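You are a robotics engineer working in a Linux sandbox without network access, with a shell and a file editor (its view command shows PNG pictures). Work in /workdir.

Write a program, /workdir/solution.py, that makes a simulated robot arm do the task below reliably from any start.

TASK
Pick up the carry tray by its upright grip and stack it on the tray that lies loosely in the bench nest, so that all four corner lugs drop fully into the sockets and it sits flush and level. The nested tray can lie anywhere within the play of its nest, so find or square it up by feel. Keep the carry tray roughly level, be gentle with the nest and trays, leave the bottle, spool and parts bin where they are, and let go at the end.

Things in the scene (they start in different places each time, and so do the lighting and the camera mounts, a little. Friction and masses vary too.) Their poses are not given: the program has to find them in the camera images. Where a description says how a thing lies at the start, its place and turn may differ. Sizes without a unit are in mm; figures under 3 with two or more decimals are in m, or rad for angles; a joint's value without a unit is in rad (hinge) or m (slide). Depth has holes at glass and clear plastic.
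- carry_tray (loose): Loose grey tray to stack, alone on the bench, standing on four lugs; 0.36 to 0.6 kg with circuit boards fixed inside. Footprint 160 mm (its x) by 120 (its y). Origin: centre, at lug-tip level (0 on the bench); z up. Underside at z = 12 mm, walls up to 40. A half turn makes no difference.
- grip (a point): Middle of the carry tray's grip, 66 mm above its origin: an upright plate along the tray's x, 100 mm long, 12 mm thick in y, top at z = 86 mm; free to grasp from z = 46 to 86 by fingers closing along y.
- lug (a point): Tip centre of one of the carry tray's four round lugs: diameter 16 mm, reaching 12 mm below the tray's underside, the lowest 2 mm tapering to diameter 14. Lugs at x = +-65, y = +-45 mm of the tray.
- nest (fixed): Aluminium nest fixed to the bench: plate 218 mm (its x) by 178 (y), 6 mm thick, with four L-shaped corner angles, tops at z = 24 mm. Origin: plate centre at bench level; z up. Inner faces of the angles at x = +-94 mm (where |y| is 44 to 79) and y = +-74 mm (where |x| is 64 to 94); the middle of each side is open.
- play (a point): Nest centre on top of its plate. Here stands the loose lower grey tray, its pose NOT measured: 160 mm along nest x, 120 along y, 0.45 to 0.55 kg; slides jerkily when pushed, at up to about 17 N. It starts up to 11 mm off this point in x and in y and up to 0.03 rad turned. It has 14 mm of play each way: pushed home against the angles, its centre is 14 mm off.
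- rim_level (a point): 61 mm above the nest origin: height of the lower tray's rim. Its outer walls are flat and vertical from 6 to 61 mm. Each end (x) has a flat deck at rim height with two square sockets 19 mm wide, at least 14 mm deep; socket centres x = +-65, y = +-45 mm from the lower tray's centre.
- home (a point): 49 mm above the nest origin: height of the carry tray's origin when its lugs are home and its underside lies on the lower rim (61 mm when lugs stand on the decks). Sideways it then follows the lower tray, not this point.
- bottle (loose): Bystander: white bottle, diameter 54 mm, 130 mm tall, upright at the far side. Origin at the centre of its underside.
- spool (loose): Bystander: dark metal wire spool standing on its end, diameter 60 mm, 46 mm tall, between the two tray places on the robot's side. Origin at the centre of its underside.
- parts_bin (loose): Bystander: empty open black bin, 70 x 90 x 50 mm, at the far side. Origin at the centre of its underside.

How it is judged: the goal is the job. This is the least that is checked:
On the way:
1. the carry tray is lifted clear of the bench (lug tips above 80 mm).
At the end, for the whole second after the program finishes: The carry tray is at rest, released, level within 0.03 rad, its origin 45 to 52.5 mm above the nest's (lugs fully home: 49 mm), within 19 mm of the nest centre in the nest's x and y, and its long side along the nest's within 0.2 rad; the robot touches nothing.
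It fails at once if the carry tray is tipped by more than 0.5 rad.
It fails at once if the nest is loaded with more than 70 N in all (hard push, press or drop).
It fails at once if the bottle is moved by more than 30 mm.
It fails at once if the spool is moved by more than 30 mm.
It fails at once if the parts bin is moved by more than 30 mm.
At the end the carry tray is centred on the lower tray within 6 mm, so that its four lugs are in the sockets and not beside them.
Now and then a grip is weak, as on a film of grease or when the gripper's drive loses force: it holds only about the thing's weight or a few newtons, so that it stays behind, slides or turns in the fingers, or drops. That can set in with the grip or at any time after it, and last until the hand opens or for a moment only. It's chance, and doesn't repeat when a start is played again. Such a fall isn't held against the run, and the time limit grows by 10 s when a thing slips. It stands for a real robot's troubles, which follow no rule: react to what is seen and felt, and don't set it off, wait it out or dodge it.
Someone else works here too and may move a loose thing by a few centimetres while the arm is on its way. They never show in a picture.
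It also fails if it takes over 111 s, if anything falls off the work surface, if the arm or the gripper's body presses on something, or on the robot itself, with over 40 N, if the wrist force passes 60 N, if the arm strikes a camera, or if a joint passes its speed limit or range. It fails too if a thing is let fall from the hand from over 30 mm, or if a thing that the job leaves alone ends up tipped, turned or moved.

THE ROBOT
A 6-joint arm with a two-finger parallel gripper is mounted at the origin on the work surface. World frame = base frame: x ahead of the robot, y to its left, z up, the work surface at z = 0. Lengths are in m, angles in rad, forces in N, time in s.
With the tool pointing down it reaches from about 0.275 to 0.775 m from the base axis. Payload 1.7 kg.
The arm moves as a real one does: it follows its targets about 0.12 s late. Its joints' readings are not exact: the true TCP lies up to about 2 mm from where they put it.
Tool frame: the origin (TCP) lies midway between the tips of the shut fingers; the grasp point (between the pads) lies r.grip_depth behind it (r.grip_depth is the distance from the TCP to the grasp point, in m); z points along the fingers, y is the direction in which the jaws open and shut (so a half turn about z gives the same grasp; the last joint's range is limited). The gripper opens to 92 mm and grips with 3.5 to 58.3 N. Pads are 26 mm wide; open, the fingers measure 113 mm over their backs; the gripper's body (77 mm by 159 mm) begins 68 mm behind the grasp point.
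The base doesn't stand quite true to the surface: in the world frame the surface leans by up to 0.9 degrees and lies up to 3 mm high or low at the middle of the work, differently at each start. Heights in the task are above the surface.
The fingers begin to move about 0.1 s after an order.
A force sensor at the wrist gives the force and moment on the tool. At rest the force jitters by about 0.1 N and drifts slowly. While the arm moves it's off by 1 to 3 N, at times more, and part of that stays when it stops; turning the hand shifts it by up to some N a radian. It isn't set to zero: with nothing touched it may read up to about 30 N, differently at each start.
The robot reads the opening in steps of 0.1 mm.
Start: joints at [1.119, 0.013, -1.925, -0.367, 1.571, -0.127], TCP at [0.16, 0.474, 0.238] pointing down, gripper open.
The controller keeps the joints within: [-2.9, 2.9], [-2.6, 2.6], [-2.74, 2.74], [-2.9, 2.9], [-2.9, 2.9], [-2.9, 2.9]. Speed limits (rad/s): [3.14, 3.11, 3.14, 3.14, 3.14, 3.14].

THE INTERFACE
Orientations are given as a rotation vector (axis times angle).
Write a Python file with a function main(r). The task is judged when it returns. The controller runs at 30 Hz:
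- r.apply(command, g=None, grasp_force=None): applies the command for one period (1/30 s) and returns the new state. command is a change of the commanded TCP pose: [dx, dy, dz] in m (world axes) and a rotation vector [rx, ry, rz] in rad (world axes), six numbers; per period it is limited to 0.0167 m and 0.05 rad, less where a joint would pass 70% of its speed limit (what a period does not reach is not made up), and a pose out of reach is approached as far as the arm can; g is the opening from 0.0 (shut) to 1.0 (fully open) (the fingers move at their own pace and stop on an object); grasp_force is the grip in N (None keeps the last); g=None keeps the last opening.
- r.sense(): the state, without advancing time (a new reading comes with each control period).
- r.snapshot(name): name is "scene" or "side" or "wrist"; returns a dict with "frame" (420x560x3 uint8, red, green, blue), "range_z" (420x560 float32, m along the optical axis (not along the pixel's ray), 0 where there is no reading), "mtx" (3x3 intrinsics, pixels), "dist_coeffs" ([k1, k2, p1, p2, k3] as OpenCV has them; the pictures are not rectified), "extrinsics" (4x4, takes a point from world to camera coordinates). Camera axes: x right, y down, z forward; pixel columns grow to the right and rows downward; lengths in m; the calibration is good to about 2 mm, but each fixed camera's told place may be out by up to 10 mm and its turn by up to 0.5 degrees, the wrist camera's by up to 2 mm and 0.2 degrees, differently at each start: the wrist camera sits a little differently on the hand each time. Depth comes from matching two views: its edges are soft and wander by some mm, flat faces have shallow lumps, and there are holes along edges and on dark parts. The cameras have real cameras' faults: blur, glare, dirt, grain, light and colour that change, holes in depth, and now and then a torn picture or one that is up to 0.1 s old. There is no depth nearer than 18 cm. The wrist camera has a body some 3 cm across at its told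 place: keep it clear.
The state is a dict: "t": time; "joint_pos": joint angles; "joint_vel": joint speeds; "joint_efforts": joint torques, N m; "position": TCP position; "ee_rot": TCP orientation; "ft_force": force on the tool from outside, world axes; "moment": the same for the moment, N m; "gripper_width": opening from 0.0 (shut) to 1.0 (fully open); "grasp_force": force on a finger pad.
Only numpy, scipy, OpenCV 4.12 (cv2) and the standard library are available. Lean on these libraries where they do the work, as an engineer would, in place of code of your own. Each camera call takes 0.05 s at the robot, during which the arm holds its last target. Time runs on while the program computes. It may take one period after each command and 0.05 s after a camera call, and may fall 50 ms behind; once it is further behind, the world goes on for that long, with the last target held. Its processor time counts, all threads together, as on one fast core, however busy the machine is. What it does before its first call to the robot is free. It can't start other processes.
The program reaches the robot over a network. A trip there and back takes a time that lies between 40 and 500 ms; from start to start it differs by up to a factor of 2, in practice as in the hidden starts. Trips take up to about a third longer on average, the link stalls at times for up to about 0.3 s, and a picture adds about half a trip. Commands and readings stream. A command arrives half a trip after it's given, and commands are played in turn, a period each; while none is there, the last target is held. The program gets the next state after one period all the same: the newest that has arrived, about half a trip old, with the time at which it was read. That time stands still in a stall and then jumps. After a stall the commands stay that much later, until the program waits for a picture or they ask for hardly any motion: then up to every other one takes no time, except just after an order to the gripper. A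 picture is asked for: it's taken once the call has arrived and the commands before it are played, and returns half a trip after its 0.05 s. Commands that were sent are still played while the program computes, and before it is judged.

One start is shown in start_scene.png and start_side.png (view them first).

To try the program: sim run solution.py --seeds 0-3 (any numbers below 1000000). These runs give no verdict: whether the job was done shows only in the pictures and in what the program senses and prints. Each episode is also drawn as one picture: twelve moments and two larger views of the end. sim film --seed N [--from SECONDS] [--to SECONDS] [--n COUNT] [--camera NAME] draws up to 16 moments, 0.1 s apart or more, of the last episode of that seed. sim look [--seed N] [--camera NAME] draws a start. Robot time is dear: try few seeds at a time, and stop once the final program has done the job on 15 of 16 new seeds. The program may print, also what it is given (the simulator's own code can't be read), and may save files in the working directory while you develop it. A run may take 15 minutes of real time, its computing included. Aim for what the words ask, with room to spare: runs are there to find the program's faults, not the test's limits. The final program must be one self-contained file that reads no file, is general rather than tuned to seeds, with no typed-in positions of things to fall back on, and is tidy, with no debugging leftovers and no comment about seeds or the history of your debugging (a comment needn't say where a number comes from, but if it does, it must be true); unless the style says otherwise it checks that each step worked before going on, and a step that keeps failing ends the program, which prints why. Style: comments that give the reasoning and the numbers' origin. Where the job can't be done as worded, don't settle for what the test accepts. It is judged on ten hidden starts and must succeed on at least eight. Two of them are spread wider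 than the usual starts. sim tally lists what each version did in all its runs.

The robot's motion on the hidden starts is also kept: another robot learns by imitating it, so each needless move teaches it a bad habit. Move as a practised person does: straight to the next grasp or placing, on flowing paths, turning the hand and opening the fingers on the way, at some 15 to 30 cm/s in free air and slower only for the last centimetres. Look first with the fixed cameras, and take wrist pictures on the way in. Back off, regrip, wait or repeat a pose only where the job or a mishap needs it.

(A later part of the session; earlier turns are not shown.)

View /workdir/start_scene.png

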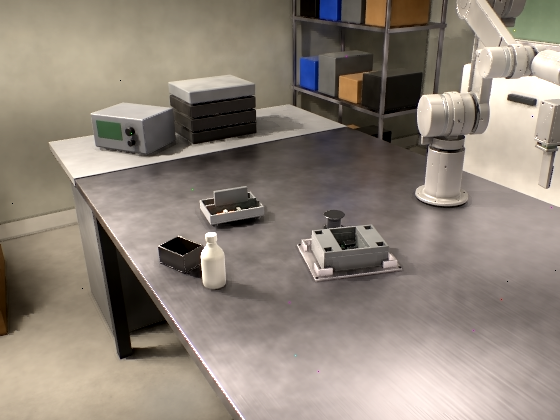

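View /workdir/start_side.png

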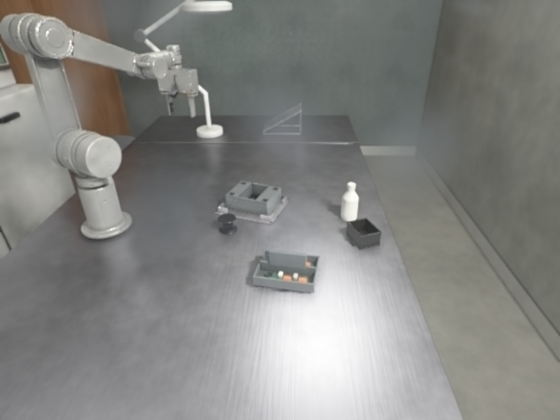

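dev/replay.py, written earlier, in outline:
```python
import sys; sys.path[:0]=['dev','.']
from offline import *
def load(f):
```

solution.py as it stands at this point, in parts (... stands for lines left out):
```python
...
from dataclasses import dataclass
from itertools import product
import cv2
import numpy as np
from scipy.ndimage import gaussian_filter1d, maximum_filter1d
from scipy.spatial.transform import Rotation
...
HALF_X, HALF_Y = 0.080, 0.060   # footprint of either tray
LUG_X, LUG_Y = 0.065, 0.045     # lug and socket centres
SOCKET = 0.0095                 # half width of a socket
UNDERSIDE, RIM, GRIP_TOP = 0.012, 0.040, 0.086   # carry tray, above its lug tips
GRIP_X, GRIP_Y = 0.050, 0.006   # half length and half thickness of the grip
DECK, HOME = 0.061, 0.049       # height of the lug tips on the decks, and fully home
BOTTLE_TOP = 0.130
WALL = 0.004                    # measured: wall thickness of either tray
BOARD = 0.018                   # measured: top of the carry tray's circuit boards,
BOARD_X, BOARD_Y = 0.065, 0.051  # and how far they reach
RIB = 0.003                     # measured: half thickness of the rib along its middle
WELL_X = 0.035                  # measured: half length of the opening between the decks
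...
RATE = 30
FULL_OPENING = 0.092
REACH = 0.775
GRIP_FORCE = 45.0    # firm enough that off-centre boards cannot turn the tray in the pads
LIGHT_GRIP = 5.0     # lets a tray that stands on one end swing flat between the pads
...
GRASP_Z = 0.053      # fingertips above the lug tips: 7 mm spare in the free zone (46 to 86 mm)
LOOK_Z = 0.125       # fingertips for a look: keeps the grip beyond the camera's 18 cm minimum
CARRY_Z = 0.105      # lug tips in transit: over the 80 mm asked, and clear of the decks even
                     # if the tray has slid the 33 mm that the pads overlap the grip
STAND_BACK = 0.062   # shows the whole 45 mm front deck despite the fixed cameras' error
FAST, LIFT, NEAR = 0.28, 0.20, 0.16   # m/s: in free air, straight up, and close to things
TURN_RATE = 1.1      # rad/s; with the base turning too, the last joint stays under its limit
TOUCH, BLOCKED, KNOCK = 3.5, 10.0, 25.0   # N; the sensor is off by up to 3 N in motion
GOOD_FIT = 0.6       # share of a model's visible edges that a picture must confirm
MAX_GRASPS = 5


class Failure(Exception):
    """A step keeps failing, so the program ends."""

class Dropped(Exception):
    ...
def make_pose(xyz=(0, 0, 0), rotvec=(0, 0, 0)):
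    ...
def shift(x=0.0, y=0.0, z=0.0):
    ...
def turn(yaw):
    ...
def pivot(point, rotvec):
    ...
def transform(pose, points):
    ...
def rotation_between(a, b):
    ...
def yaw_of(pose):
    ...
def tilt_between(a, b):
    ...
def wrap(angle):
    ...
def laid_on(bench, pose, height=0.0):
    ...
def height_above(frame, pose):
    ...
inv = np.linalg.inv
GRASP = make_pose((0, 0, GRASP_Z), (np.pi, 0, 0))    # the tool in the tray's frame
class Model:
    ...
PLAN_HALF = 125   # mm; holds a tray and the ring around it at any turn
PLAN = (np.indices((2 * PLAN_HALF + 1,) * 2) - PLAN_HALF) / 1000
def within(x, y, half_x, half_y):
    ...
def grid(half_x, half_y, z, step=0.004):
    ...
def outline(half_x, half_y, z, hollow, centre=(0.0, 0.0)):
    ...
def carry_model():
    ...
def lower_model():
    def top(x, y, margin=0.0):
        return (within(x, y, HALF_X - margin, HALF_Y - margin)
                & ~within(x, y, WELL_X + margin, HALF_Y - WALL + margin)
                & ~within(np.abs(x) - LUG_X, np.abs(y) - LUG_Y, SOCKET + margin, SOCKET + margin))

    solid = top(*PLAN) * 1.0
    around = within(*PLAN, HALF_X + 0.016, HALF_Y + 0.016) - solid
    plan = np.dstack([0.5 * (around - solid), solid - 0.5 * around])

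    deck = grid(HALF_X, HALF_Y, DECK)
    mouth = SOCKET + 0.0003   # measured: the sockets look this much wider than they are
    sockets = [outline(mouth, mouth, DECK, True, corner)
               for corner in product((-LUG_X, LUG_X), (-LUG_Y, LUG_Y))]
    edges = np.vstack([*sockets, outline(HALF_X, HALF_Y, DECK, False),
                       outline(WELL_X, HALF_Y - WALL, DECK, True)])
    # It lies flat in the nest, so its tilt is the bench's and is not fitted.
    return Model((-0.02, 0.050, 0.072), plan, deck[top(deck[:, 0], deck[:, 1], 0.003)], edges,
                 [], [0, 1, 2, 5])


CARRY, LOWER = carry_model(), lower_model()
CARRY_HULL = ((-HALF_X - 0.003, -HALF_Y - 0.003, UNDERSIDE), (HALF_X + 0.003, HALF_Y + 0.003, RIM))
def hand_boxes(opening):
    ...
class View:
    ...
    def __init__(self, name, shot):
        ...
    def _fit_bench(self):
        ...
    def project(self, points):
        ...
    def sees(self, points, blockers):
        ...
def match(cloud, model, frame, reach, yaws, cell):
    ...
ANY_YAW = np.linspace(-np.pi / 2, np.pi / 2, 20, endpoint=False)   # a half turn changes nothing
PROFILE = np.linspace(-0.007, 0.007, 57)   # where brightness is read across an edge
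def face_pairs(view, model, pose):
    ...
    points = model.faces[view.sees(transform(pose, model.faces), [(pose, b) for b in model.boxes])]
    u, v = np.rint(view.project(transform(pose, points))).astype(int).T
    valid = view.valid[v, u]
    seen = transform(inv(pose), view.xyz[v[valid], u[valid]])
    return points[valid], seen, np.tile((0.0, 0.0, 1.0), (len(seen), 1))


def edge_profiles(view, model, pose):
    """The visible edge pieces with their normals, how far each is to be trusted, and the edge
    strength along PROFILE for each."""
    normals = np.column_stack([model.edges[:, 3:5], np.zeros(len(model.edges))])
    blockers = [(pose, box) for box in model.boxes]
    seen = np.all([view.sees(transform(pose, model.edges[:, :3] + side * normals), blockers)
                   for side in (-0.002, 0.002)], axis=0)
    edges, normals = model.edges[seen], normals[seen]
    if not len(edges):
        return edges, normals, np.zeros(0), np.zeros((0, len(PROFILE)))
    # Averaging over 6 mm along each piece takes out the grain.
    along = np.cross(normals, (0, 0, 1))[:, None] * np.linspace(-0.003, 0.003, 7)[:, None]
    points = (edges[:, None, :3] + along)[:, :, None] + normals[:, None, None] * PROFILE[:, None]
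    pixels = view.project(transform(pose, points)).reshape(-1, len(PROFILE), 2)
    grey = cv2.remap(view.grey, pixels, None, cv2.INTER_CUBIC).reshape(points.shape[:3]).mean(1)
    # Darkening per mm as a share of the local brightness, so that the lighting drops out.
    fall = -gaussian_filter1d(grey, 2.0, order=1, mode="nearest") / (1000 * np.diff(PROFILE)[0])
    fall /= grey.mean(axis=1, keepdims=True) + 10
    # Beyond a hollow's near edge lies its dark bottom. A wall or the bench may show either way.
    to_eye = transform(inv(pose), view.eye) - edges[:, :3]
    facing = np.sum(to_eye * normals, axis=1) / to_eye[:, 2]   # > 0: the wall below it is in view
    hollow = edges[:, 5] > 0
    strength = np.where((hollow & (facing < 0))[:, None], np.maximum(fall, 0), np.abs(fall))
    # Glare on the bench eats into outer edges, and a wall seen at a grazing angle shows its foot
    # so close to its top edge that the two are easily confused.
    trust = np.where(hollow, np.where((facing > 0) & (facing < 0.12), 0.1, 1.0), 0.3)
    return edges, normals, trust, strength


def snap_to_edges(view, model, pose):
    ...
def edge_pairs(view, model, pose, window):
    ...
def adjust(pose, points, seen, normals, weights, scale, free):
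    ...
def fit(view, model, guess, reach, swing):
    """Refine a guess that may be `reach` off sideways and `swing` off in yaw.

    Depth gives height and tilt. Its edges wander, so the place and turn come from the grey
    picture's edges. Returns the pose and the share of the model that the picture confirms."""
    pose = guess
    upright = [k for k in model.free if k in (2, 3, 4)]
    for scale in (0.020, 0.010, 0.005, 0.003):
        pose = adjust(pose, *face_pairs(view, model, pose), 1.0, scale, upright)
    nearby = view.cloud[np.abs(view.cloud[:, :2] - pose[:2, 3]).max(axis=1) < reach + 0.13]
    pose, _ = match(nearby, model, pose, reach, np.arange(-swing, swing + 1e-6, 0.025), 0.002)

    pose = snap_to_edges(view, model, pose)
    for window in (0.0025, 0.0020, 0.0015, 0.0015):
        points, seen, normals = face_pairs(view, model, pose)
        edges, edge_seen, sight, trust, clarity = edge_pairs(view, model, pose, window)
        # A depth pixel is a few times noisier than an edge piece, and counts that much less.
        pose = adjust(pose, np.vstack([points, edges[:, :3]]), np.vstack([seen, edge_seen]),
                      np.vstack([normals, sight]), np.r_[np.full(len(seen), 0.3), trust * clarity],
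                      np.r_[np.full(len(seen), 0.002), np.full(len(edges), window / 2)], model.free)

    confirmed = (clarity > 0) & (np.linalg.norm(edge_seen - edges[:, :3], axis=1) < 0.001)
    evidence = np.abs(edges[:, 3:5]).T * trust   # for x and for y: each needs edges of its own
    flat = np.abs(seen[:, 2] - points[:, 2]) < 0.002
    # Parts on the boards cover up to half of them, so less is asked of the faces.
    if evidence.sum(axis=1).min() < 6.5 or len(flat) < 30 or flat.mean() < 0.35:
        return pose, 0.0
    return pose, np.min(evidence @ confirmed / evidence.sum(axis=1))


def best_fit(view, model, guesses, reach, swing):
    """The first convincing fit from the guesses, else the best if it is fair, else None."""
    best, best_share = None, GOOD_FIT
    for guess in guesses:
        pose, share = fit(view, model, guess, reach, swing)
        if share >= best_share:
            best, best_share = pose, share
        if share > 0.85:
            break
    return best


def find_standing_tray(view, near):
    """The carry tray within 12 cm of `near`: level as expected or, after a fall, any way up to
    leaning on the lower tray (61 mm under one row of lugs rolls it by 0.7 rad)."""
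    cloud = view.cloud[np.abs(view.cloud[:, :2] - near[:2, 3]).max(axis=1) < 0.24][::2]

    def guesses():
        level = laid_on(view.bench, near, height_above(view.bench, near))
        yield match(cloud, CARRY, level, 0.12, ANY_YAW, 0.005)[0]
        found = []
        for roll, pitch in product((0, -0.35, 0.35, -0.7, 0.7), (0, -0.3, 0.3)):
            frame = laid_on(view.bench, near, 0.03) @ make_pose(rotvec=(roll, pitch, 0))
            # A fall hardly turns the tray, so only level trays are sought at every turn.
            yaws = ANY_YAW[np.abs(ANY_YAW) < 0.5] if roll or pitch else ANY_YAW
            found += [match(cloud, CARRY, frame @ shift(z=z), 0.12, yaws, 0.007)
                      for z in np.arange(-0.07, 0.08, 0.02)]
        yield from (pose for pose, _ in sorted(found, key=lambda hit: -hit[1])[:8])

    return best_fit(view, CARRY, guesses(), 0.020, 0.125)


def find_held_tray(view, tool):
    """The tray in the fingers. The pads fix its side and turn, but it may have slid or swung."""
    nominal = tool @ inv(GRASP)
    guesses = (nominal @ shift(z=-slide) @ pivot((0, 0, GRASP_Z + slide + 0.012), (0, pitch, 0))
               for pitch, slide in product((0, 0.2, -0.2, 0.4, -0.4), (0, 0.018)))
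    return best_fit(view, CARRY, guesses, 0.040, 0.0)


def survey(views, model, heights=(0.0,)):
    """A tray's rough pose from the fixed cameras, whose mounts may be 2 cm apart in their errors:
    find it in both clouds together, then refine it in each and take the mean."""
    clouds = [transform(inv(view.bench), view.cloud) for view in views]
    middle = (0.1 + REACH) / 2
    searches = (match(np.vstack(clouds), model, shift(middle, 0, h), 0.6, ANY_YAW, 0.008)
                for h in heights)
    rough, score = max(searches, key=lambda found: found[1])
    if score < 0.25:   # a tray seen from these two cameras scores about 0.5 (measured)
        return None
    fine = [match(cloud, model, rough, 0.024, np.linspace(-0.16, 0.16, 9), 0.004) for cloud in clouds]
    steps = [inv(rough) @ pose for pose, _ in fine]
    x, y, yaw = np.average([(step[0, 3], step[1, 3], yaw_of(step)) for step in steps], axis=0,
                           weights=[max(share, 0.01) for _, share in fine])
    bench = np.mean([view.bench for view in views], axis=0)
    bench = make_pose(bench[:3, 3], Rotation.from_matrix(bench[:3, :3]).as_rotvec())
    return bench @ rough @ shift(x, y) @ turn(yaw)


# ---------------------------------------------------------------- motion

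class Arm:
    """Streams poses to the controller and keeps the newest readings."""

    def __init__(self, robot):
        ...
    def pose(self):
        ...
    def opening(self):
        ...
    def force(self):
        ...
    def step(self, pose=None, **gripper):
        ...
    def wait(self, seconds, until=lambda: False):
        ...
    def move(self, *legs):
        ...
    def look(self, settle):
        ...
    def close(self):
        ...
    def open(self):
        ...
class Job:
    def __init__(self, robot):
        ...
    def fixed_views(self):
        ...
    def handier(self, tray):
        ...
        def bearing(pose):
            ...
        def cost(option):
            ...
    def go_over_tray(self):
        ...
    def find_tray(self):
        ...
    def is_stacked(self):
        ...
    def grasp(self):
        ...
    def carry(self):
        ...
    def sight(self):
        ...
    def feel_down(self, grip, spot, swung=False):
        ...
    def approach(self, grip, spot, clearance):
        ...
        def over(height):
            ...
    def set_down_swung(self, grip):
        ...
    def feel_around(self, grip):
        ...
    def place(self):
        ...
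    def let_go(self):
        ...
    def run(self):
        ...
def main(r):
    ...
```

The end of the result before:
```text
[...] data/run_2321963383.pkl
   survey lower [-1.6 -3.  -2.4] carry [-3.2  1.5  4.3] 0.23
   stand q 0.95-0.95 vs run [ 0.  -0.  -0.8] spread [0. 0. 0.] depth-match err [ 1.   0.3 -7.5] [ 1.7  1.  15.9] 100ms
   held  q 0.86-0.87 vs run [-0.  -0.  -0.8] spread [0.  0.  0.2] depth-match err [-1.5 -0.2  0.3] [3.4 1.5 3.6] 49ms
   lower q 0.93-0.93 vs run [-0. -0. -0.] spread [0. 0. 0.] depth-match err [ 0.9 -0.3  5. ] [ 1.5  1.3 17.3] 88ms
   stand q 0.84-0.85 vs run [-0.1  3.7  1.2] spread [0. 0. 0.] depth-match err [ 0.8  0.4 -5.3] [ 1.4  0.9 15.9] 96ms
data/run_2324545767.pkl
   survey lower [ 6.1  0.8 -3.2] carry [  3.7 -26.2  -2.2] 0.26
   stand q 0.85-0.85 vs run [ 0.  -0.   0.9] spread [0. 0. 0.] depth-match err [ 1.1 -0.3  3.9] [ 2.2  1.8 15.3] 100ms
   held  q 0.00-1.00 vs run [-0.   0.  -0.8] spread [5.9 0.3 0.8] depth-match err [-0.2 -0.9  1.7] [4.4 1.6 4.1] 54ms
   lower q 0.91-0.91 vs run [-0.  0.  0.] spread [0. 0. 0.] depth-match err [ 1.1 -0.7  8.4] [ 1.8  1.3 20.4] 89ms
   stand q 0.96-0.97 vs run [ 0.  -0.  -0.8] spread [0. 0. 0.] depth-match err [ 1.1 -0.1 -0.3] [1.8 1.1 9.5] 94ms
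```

```bash
cd /workdir; OPENBLAS_NUM_THREADS=1 python3 - <<'E'
import sys,glob; sys.path[:0]=['dev','.']
from replay import *
np.set_printoptions(precision=3)
pics,log,ev,X=load('data/run_2137748213.pkl')
vs=[View(p[0],p[3]) for p in pics[1:3]]; clouds=[transform(inv(v.bench),v.cloud) for v in vs]
print([(round(y,2),round(float(match(np.vstack(clouds),LOWER,shift(.44),.6,[y],.008)[1]),3)) for y in ANY_YAW[5:13]])
r,_=match(np.vstack(clouds),LOWER,shift(.44),.6,ANY_YAW,.008)
for c in clouds: print(np.array([match(c,LOWER,r,.024,[y],.004)[1] for y in np.linspace(-.24,.24,13)]))
pics,log,ev,X=load('data/run_2321081420.pkl')
p=[p for p in pics if p[1]=='sight'][0]; e=[e for e in ev if e[0]=='sight'][0]; v,tool=mk(p,X)
for dx in (-.03,-.02,-.01,.01,.02,.03):
    pose=e[3]@shift(dx); out=[]
    for scale in (0.020, 0.010, 0.005, 0.003):
        pose = adjust(pose, *face_pairs(v, CARRY, pose), 1.0, scale, [2,3,4]); out.append(d(inv(e[3])@pose)[2:5])
    q=fit(v,CARRY,e[3]@shift(dx),.04,0); print(dx,*out,d(inv(e[3])@q[0]),q[1])
E
```

```text
[(np.float64(-0.79), 0.548), (np.float64(-0.63), 0.556), (np.float64(-0.47), 0.561), (np.float64(-0.31), 0.574), (np.float64(-0.16), 0.577), (np.float64(0.0), 0.593), (np.float64(0.16), 0.555), (np.float64(0.31), 0.538)]
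[0.521 0.501 0.482 0.466 0.454 0.446 0.446 0.428 0.416 0.404 0.395 0.386 0.376]
[0.352 0.34  0.335 0.326 0.321 0.311 0.308 0.289 0.278 0.267 0.258 0.253 0.246]
-0.03 [18.124 -0.007  0.283] [27.761  0.002  0.404] [37.518 -0.007  0.507] [31.959 -0.016  0.42 ] [-9.024 -2.395 12.785 -0.05   0.302 -0.012] 0.0
-0.02 [14.127 -0.006  0.23 ] [21.906 -0.006  0.347] [31.425 -0.003  0.475] [35.142 -0.001  0.53 ] [-14.172   1.585  19.465   0.01    0.517   0.007] 0.0
-0.01 [ 6.89  -0.007  0.085] [ 7.723 -0.015  0.117] [ 6.058 -0.01   0.112] [-0.399  0.004 -0.007] [-0.043  0.011  0.019  0.001  0.001 -0.001] 0.987046632124354
0.01 [ 5.313 -0.005  0.094] [ 4.874 -0.009  0.088] [ 1.158 -0.001  0.03 ] [ 0.452 -0.     0.022] [-0.034  0.009  0.017  0.001  0.001 -0.001] 0.987046632124354
0.02 [ 4.727 -0.003  0.105] [ 4.095 -0.005  0.096] [ 0.952 -0.003  0.041] [ 0.394 -0.     0.026] [-0.043  0.011  0.019  0.001  0.001 -0.001] 0.987046632124354
0.03 [ 3.426 -0.005  0.1  ] [ 3.548 -0.003  0.102] [ 0.954 -0.002  0.05 ] [0.022 0.    0.027] [-0.034  0.009  0.017  0.001  0.001 -0.001] 0.987046632124354
```

```bash
cd /workdir; python3 - <<'E'
s=open('solution.py').read()
def rep(a,b):
    global s
    assert s.count(a)==1,a
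    s=s.replace(a,b)
def between(a,b,new):
    global s
    i=s.index(a); j=s.index(b,i); s=s[:i]+new+s[j:]
between("    pose = guess\n","    nearby =","    pose = snap_to_faces(view, model, snap_to_faces(view, model, guess))\n")
rep('''def edge_profiles(''','''def snap_to_faces(view, model, pose):
    """Set height and tilt to what most face points agree on (RANSAC); an average would be pulled
    up by the parts on the boards."""
    points, seen, _ = face_pairs(view, model, pose)
    if len(seen) < 30:
        return pose
    axes = [k - 2 for k in model.free if k in (2, 3, 4)]   # of z, roll, pitch
    design = np.column_stack([np.ones(len(seen)), seen[:, 1], -seen[:, 0]])[:, axes]
    gap = seen[:, 2] - points[:, 2]
    picks = np.random.default_rng(0).integers(len(seen), size=(150, len(axes)))
    steps = np.zeros((len(picks), 3))
    steps[:, axes] = (np.linalg.pinv(design[picks]) @ gap[picks, None])[..., 0]
    plausible = np.all(np.abs(steps) < (0.025, 0.35, 0.35), axis=1)
    agree = np.exp(-((steps[:, axes] @ design.T - gap) / 0.0015) ** 2).sum(axis=1) * plausible
    if not agree.any():
        return pose
    dz, roll, pitch = steps[agree.argmax()]
    return pose @ shift(z=dz) @ pivot((0, 0, np.median(points[:, 2])), np.arctan([roll, pitch, 0]))


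def edge_profiles(''')
between("def survey(","    bench = np.mean(",'''def survey(views, model, heights=(0.0,)):
    """A tray's rough pose from the fixed cameras. Together they show its place even if something
    hides it from one; but their errors differ by up to 2 cm, so each refines it on its own."""
    clouds = [transform(inv(view.bench), view.cloud) for view in views]
    searches = (match(np.vstack(clouds), model, shift(REACH / 2, 0, h), 0.6, ANY_YAW[::2], 0.008)
                for h in heights)
    rough, score = max(searches, key=lambda found: found[1])
    if score < 0.25:   # a tray scores about 0.5 (measured), as the cameras see only part of it
        return None
    found = []
    for cloud in clouds:
        cloud = cloud[np.abs(cloud[:, :2] - rough[:2, 3]).max(axis=1) < 0.2]
        pose, _ = match(cloud, model, rough, 0.036, ANY_YAW, 0.004)
        pose, score = match(cloud, model, pose, 0.008, np.linspace(-0.12, 0.12, 9), 0.004)
        found.append((score, pose))
    best = max(found, key=lambda hit: hit[0])[1]
    steps = [inv(best) @ pose for _, pose in found]
    steps = np.array([(step[0, 3], step[1, 3], wrap(2 * yaw_of(step)) / 2) for step in steps])
    x, y, yaw = steps[np.all(np.abs(steps) < (0.04, 0.04, 0.25), axis=1)].mean(axis=0)
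''')
rep("return bench @ rough @ shift","return bench @ best @ shift")
between("def best_fit(","def find_standing",'''def best_fit(view, model, guesses, reach, swing):
    """The first convincing fit from the guesses, else the best if it is fair, else None."""
    best, best_share = None, FAIR_FIT
    for guess in guesses:
        pose, share = fit(view, model, guess, reach, swing)
        if share >= best_share:
            best, best_share = pose, share
        if share > GOOD_FIT:
            break
    return best


''')
rep("GOOD_FIT = 0.6       # share of a model's visible edges that a picture must confirm",
    "GOOD_FIT, FAIR_FIT = 0.68, 0.55   # share of a model's edges that a picture confirms; true fits\n                                  # reach 0.75 and more (measured), as grey on grey hides some")
open('solution.py','w').write(s)
E
OPENBLAS_NUM_THREADS=1 python3 dev/stress.py | cut -c1-150
```

```text
data/run_2130058159.pkl
   survey lower [ 1.9 11.2  5.2] carry [10.1 21.8 -3. ] 0.35
   stand q 0.78-0.78 vs run [ 0.2  0.1 -0.4] spread [0.  0.  0.1] depth-match err [ 1.2  0.1 -3. ] [ 2.3  1.9 10.6] 90ms
   held  q 0.98-0.98 vs run [ 0.8  0.  -0.5] spread [0. 0. 0.] depth-match err [-2.3 -0.8  1.8] [3.1 1.7 4.5] 55ms
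   lower q 0.91-0.91 vs run [-0.1 -0.1  1.9] spread [0. 0. 0.] depth-match err [  1.1   0.1 -12.4] [ 2.1  0.7 25.1] 91ms
   stand q 0.97-0.97 vs run [ 0.2  0.  -0.9] spread [0. 0. 0.] depth-match err [ 1.   0.2 -3.5] [ 1.6  1.3 14.4] 91ms
data/run_2130782531.pkl
   survey lower [ 8.4 -2.1 20.1] carry [ 3.1 -6.  12.9] 0.38
   stand q 0.99-0.99 vs run [ 0.2  0.  -0.7] spread [0. 0. 0.] depth-match err [ 0.9 -0.5 -1.7] [ 2.3  1.3 13.3] 98ms
   held  q 0.99-1.00 vs run [ 0.4  0.  -0.7] spread [0.  0.  0.2] depth-match err [ 1.5 -1.   1.1] [2.1 1.7 4.1] 56ms
   lower q 0.81-0.81 vs run [ 1.3 -0.9 16.5] spread [0.  0.  0.1] depth-match err [ 0.8 -0.5  7.6] [ 1.6  1.6 23.8] 84ms
   stand q 0.91-0.91 vs run [ 0.2  0.  -1.1] spread [0.  0.  0.1] depth-match err [ 1.1  0.1 -0.7] [2.1 1.4 9.7] 84ms
data/run_2137748213.pkl
   survey lower [-3.5 -1.  -1.7] carry [ -0.4  -7.6 -26.4] 0.36
   stand q 0.94-0.94 vs run [-0.3  0.  -0.4] spread [0. 0. 0.] depth-match err [-0.9  0.3 -9.5] [ 1.9  1.2 18.4] 100ms
   stand q 1.00-1.00 vs run [ 0.  -0.  -0.7] spread [0.  0.  0.1] depth-match err [ 0.8  0.1 -3.8] [ 1.9  1.2 16.1] 103ms
   held  q 0.98-0.98 vs run [ 0.7  0.1 -1. ] spread [0.  0.  0.1] depth-match err [-0.9 -0.8  1.1] [2.2 1.4 3.2] 61ms
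   lower q 0.90-0.90 vs run [ 0.1 -0.   0.1] spread [0. 0. 0.] depth-match err [ 1.1  0.2 -9.6] [ 2.   0.9 20.1] 99ms
   stand q 0.93-0.93 vs run [ 0.2  0.  -1.1] spread [0.  0.  0.1] depth-match err [ 1.2 -0.5 -7.8] [ 2.3  1.1 13.7] 93ms
data/run_2321081420.pkl
   survey lower [  3.6  -3.6 -21.5] carry [ 6.5 -1.4 -7.7] 0.29
   stand q 0.99-0.99 vs run [-0.   0.  -0.7] spread [0. 0. 0.] depth-match err [-1.  -0.2 -9. ] [ 1.4  2.3 17.2] 103ms
   held  q 0.98-0.99 vs run [-0.   0.  -0.7] spread [0. 0. 0.] depth-match err [-0.5 -0.1  0.6] [1.9 0.9 3.2] 55ms
   lower q 0.74-0.74 vs run [-0.  0. -0.] spread [0. 0. 0.] depth-match err [ 0.9 -0.6  1.3] [ 1.4  1.  12.3] 94ms
   stand q 0.96-0.96 vs run [ 0.   0.  -0.9] spread [0. 0. 0.] depth-match err [ 1.2 -0.1 -1.4] [1.8 0.6 9.8] 101ms
data/run_2321545034.pkl
   survey lower [7.  3.5 5.2] carry [ 1.6 10.9 13.8] 0.35
   stand q 0.91-0.91 vs run [ 0.  -0.  -0.7] spread [0. 0. 0.] depth-match err [  1.3   0.6 -16.7] [ 2.   1.6 22.3] 99ms
   held  q 0.96-0.97 vs run [ 0.1  0.  -0.8] spread [0. 0. 0.] depth-match err [-0.8 -0.2  2.7] [1.5 1.5 4.7] 49ms
   lower q 0.90-0.90 vs run [ 0.  0. -0.] spread [0. 0. 0.] depth-match err [ 1.2 -0.1  5.3] [ 1.8  0.9 21.8] 85ms
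   stand q 0.87-0.87 vs run [-0.  -0.   0.1] spread [0. 0. 0.] depth-match err [ 1.2  0.3 -1.1] [ 1.6  1.4 15.9] 101ms
data/run_2321963383.pkl
   survey lower [ -2.4 -16.9  14. ] carry [ -3.3   0.2 -10.7] 0.3
   stand q 0.95-0.95 vs run [ 0.  -0.  -0.8] spread [0. 0. 0.] depth-match err [ 1.1 -0.3 -3.4] [ 1.8  1.3 16.4] 106ms
   held  q 0.86-0.87 vs run [-0.  -0.  -0.9] spread [0.  0.  0.2] depth-match err [-1.6 -0.3  0.3] [2.7 1.5 4.1] 57ms
   lower q 0.93-0.93 vs run [-0.  0. -0.] spread [0. 0. 0.] depth-match err [ 0.9 -0.3  5. ] [ 1.5  1.3 17.3] 100ms
   stand q 0.83-0.84 vs run [-0.1  3.7  1.2] spread [0. 0. 0.] depth-match err [ 0.9  0.8 -1. ] [ 2.2  1.4 10.7] 98ms
data/run_2324545767.pkl
   survey lower [  4.6   9.5 -27.2] carry [  1.9 -25.4 -14.2] 0.35
   stand q 0.85-0.85 vs run [ 0.  -0.   0.9] spread [0. 0. 0.] depth-match err [ 1.3 -0.4  3.9] [ 2.1  1.5 14.9] 94ms
   held  q 1.00-1.00 vs run [-0.   0.  -0.8] spread [0. 0. 0.] depth-match err [-1.  -0.8  1.9] [2.3 1.6 4.3] 53ms
   lower q 0.91-0.91 vs run [0. 0. 0.] spread [0. 0. 0.] depth-match err [ 1.1 -0.7  8.4] [ 1.8  1.3 20.4] 91ms
   stand q 0.96-0.97 vs run [ 0.  -0.  -0.8] spread [0. 0. 0.] depth-match err [ 1.4 -0.  -0.4] [2.1 1.2 9.7] 92ms
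```

```bash
cd /workdir; OPENBLAS_NUM_THREADS=1 python3 - <<'E'
import sys,glob; sys.path[:0]=['dev','.']
from replay import *
np.set_printoptions(precision=1)
def e3(a,b): x=inv(a)@b; return np.array([x[0,3]*1e3,x[1,3]*1e3,wrap(2*yaw_of(x))*500])
ims=[]
for f in sorted(glob.glob('data/run_*')):
    pics,log,ev,X=load(f); L=[e for e in ev if e[0]=='sight'][0][4]; out=[]; row=[]
    for p in pics[1:3]:
        v=View(p[0],p[3]); c=transform(inv(v.bench),v.cloud); r=laid_on(np.eye(4),L)
        pose,_=match(c,LOWER,r,.036,ANY_YAW,.004); pose,s=match(c,LOWER,pose,.008,np.linspace(-.12,.12,9),.004); out+=[e3(r,pose),round(float(s),2)]
        P=transform(inv(r),c); P=P[within(P[:,0],P[:,1],.125,.125)]; P=P[np.argsort(P[:,2])]; im=np.zeros((250,250,3),np.uint8)
        for q,cc in zip(P,cv2.applyColorMap(np.clip(P[:,2]/.08*255,0,255).astype(np.uint8),cv2.COLORMAP_TURBO)[:,0]): cv2.circle(im,(int(125-q[1]*1000),int(125-q[0]*1000)),1,cc.tolist(),-1)
        cv2.rectangle(im,(65,45),(185,205),(255,255,255)); row.append(im)
    print(f,*out); ims.append(np.vstack(row))
cv2.imwrite('pics/a.png',np.hstack(ims))
E
```

View /workdir/pics/a.png

```text
data/run_2130058159.pkl [-4. 12.  0.] 0.61 [  4. -12. -30.] 0.35
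data/run_2130782531.pkl [12.  0. 30.] 0.39 [ 4. -8. 30.] 0.57
data/run_2137748213.pkl [ -8.   0. -30.] 0.54 [  0. -24.   0.] 0.36
data/run_2321081420.pkl [  8.  -4. -30.] 0.37 [-4. -4.  0.] 0.63
data/run_2321545034.pkl [ 8.  4. 30.] 0.55 [ 4.  4. 30.] 0.34
data/run_2321963383.pkl [0. 0. 0.] 0.57 [ -4. -28.  90.] 0.29
data/run_2324545767.pkl [4. 4. 0.] 0.36 [  4.   0. -30.] 0.68
```

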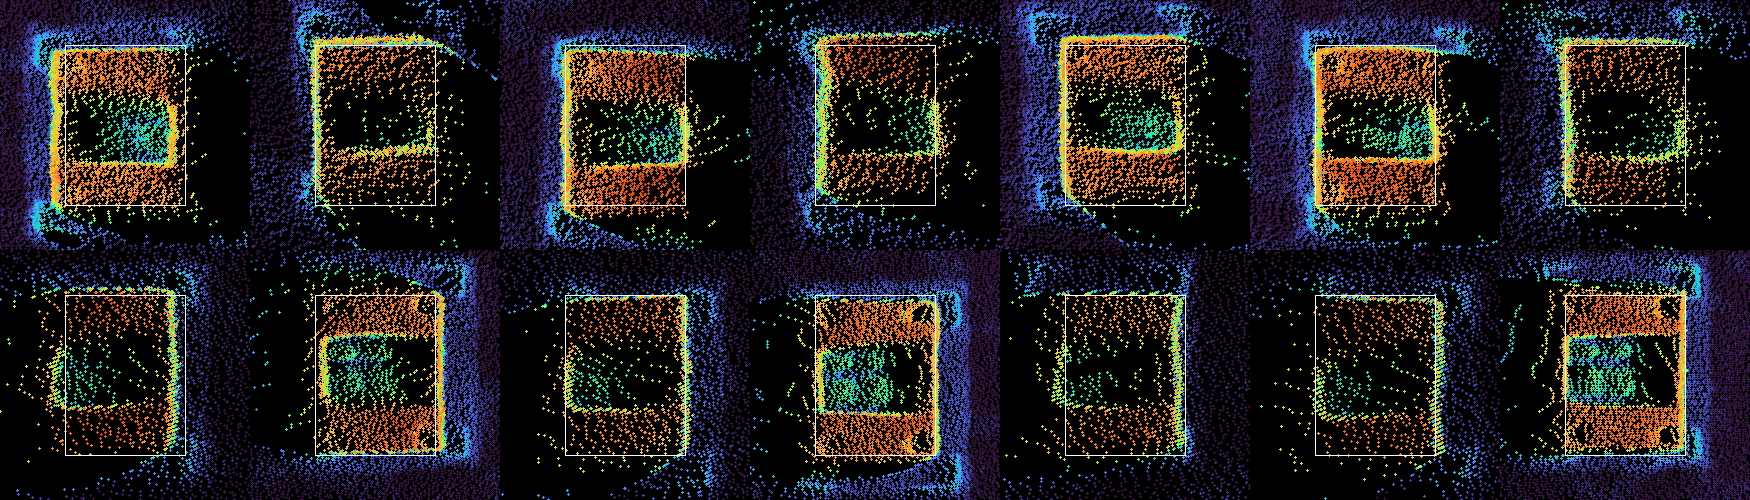

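```bash
cd /workdir; python3 - <<'E'
s=open('solution.py').read()
def rep(a,b):
    global s
    assert s.count(a)==1,a
    s=s.replace(a,b)
rep("    plan = np.dstack([0.5 * (around - solid), solid - 0.5 * around])","    # Bare bench earns little, or the match would drift to the side that the camera sees best.\n    plan = np.dstack([0.1 * around - 0.5 * solid, solid - 0.5 * around])")
rep("    x, y, yaw = steps[np.all(np.abs(steps) < (0.04, 0.04, 0.25), axis=1)].mean(axis=0)\n",
"    agrees = np.all(np.abs(steps) < (0.04, 0.04, 0.25), axis=1)\n    x, y, yaw = np.average(steps, axis=0, weights=agrees * [s * s + 1e-6 for s, _ in found])\n")
open('solution.py','w').write(s)
E
OPENBLAS_NUM_THREADS=1 python3 dev/stress.py | cut -c1-150 | grep lower; python3 dev/offline.py | head -14
```

```text
   survey lower [ -2.   12.4 -18.2] carry [10.1 21.6 -3.9] 0.34
   lower q 0.91-0.91 vs run [-0.1 -0.1  1.9] spread [0. 0. 0.] depth-match err [  0.4   0.1 -12.4] [ 1.1  0.7 25.1] 100ms
   survey lower [ 6.8 -3.7 20.1] carry [ 4.5 -4.5 18.3] 0.35
   lower q 0.81-0.81 vs run [ 1.3 -0.9 16.5] spread [0.  0.  0.1] depth-match err [ 0.1 -0.1  3.4] [ 0.9  0.8 12.6] 98ms
   survey lower [ -5.3  -0.2 -14.7] carry [  0.9  -5.7 -26.4] 0.32
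   lower q 0.90-0.90 vs run [ 0.1 -0.   0.1] spread [0. 0. 0.] depth-match err [ 0.7  0.2 -1.3] [ 1.3  0.9 20.1] 95ms
   survey lower [-2.6 -3.5  9.1] carry [ 6.   0.4 -3.1] 0.28
   lower q 0.74-0.74 vs run [-0.  0. -0.] spread [0. 0. 0.] depth-match err [ 0.9 -0.6  1.3] [ 1.4  1.  12.3] 95ms
   survey lower [ 6.2  4.7 12.9] carry [0.9 9.8 8.6] 0.35
   lower q 0.90-0.90 vs run [ 0.  0. -0.] spread [0. 0. 0.] depth-match err [ 0.5 -0.1  5.3] [ 1.5  0.9 21.8] 94ms
   survey lower [-2.2 -1.5  3.7] carry [ -3.5  -0.2 -11.9] 0.28
   lower q 0.93-0.93 vs run [-0.  0. -0.] spread [0. 0. 0.] depth-match err [0.5 0.  5. ] [ 0.9  0.7 17.3] 86ms
   survey lower [  4.1   0.3 -20.8] carry [  2.4 -24.5 -14.2] 0.35
   lower q 0.91-0.91 vs run [0. 0. 0.] spread [0. 0. 0.] depth-match err [ 0.4 -0.4  4.3] [ 1.2  1.1 15.5] 86ms
[ 573.1103 -265.5864    1.4172   -0.0093    0.0118   -1.7579] [602.9418 146.865    6.694    0.0106   0.0106  -0.3061] 0.06108136999999991 0.91972086
    [np.float32(0.64), np.float32(0.63)]
[520.9789 -88.8488  -8.9462   0.0039  -0.0169   0.9563] [648.6358 235.7413  -2.8925   0.0173  -0.0014  -0.3077] 0.06496542999999999 0.9934465189999999
    [np.float32(0.56), np.float32(0.63)]
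[590.1624 143.0582  -8.0884   0.0076   0.0109   0.5772] [ 624.0631 -182.4252   -8.6775    0.0045    0.0125    0.3142] 0.04733053999999992 0.9289429900000004
    [np.float32(0.53), np.float32(0.67)]
[ 620.2331 -110.7215    4.7979    0.0063    0.0124    0.4703] [561.3375 315.3107   5.6269  -0.0045   0.0132  -0.3317] 0.05184437000000042 0.9738593699999996
    [np.float32(0.57), np.float32(0.67)]
[523.3139  92.56    -8.3445  -0.0109  -0.0126   0.6371] [ 648.2238 -283.1771   -5.8057   -0.0019   -0.0165    0.0423] 0.06135141999999938 0.9638067100000001
    [np.float32(0.62), np.float32(0.68)]
[590.9486 151.9935   6.8396  -0.0006   0.0133  -1.4878] [ 629.5475 -260.9956    1.3053    0.0127    0.004    -0.1724] 0.047855180000000885 0.9865418599999991
    [np.float32(0.54), np.float32(0.61)]
[ 582.8081 -211.3323    2.4988   -0.0025    0.0058   -0.8577] [573.6213 196.9392   3.6713   0.002    0.006   -0.1201] 0.05149751999999985 0.8947619500000012
    [np.float32(0.52), np.float32(0.67)]
```

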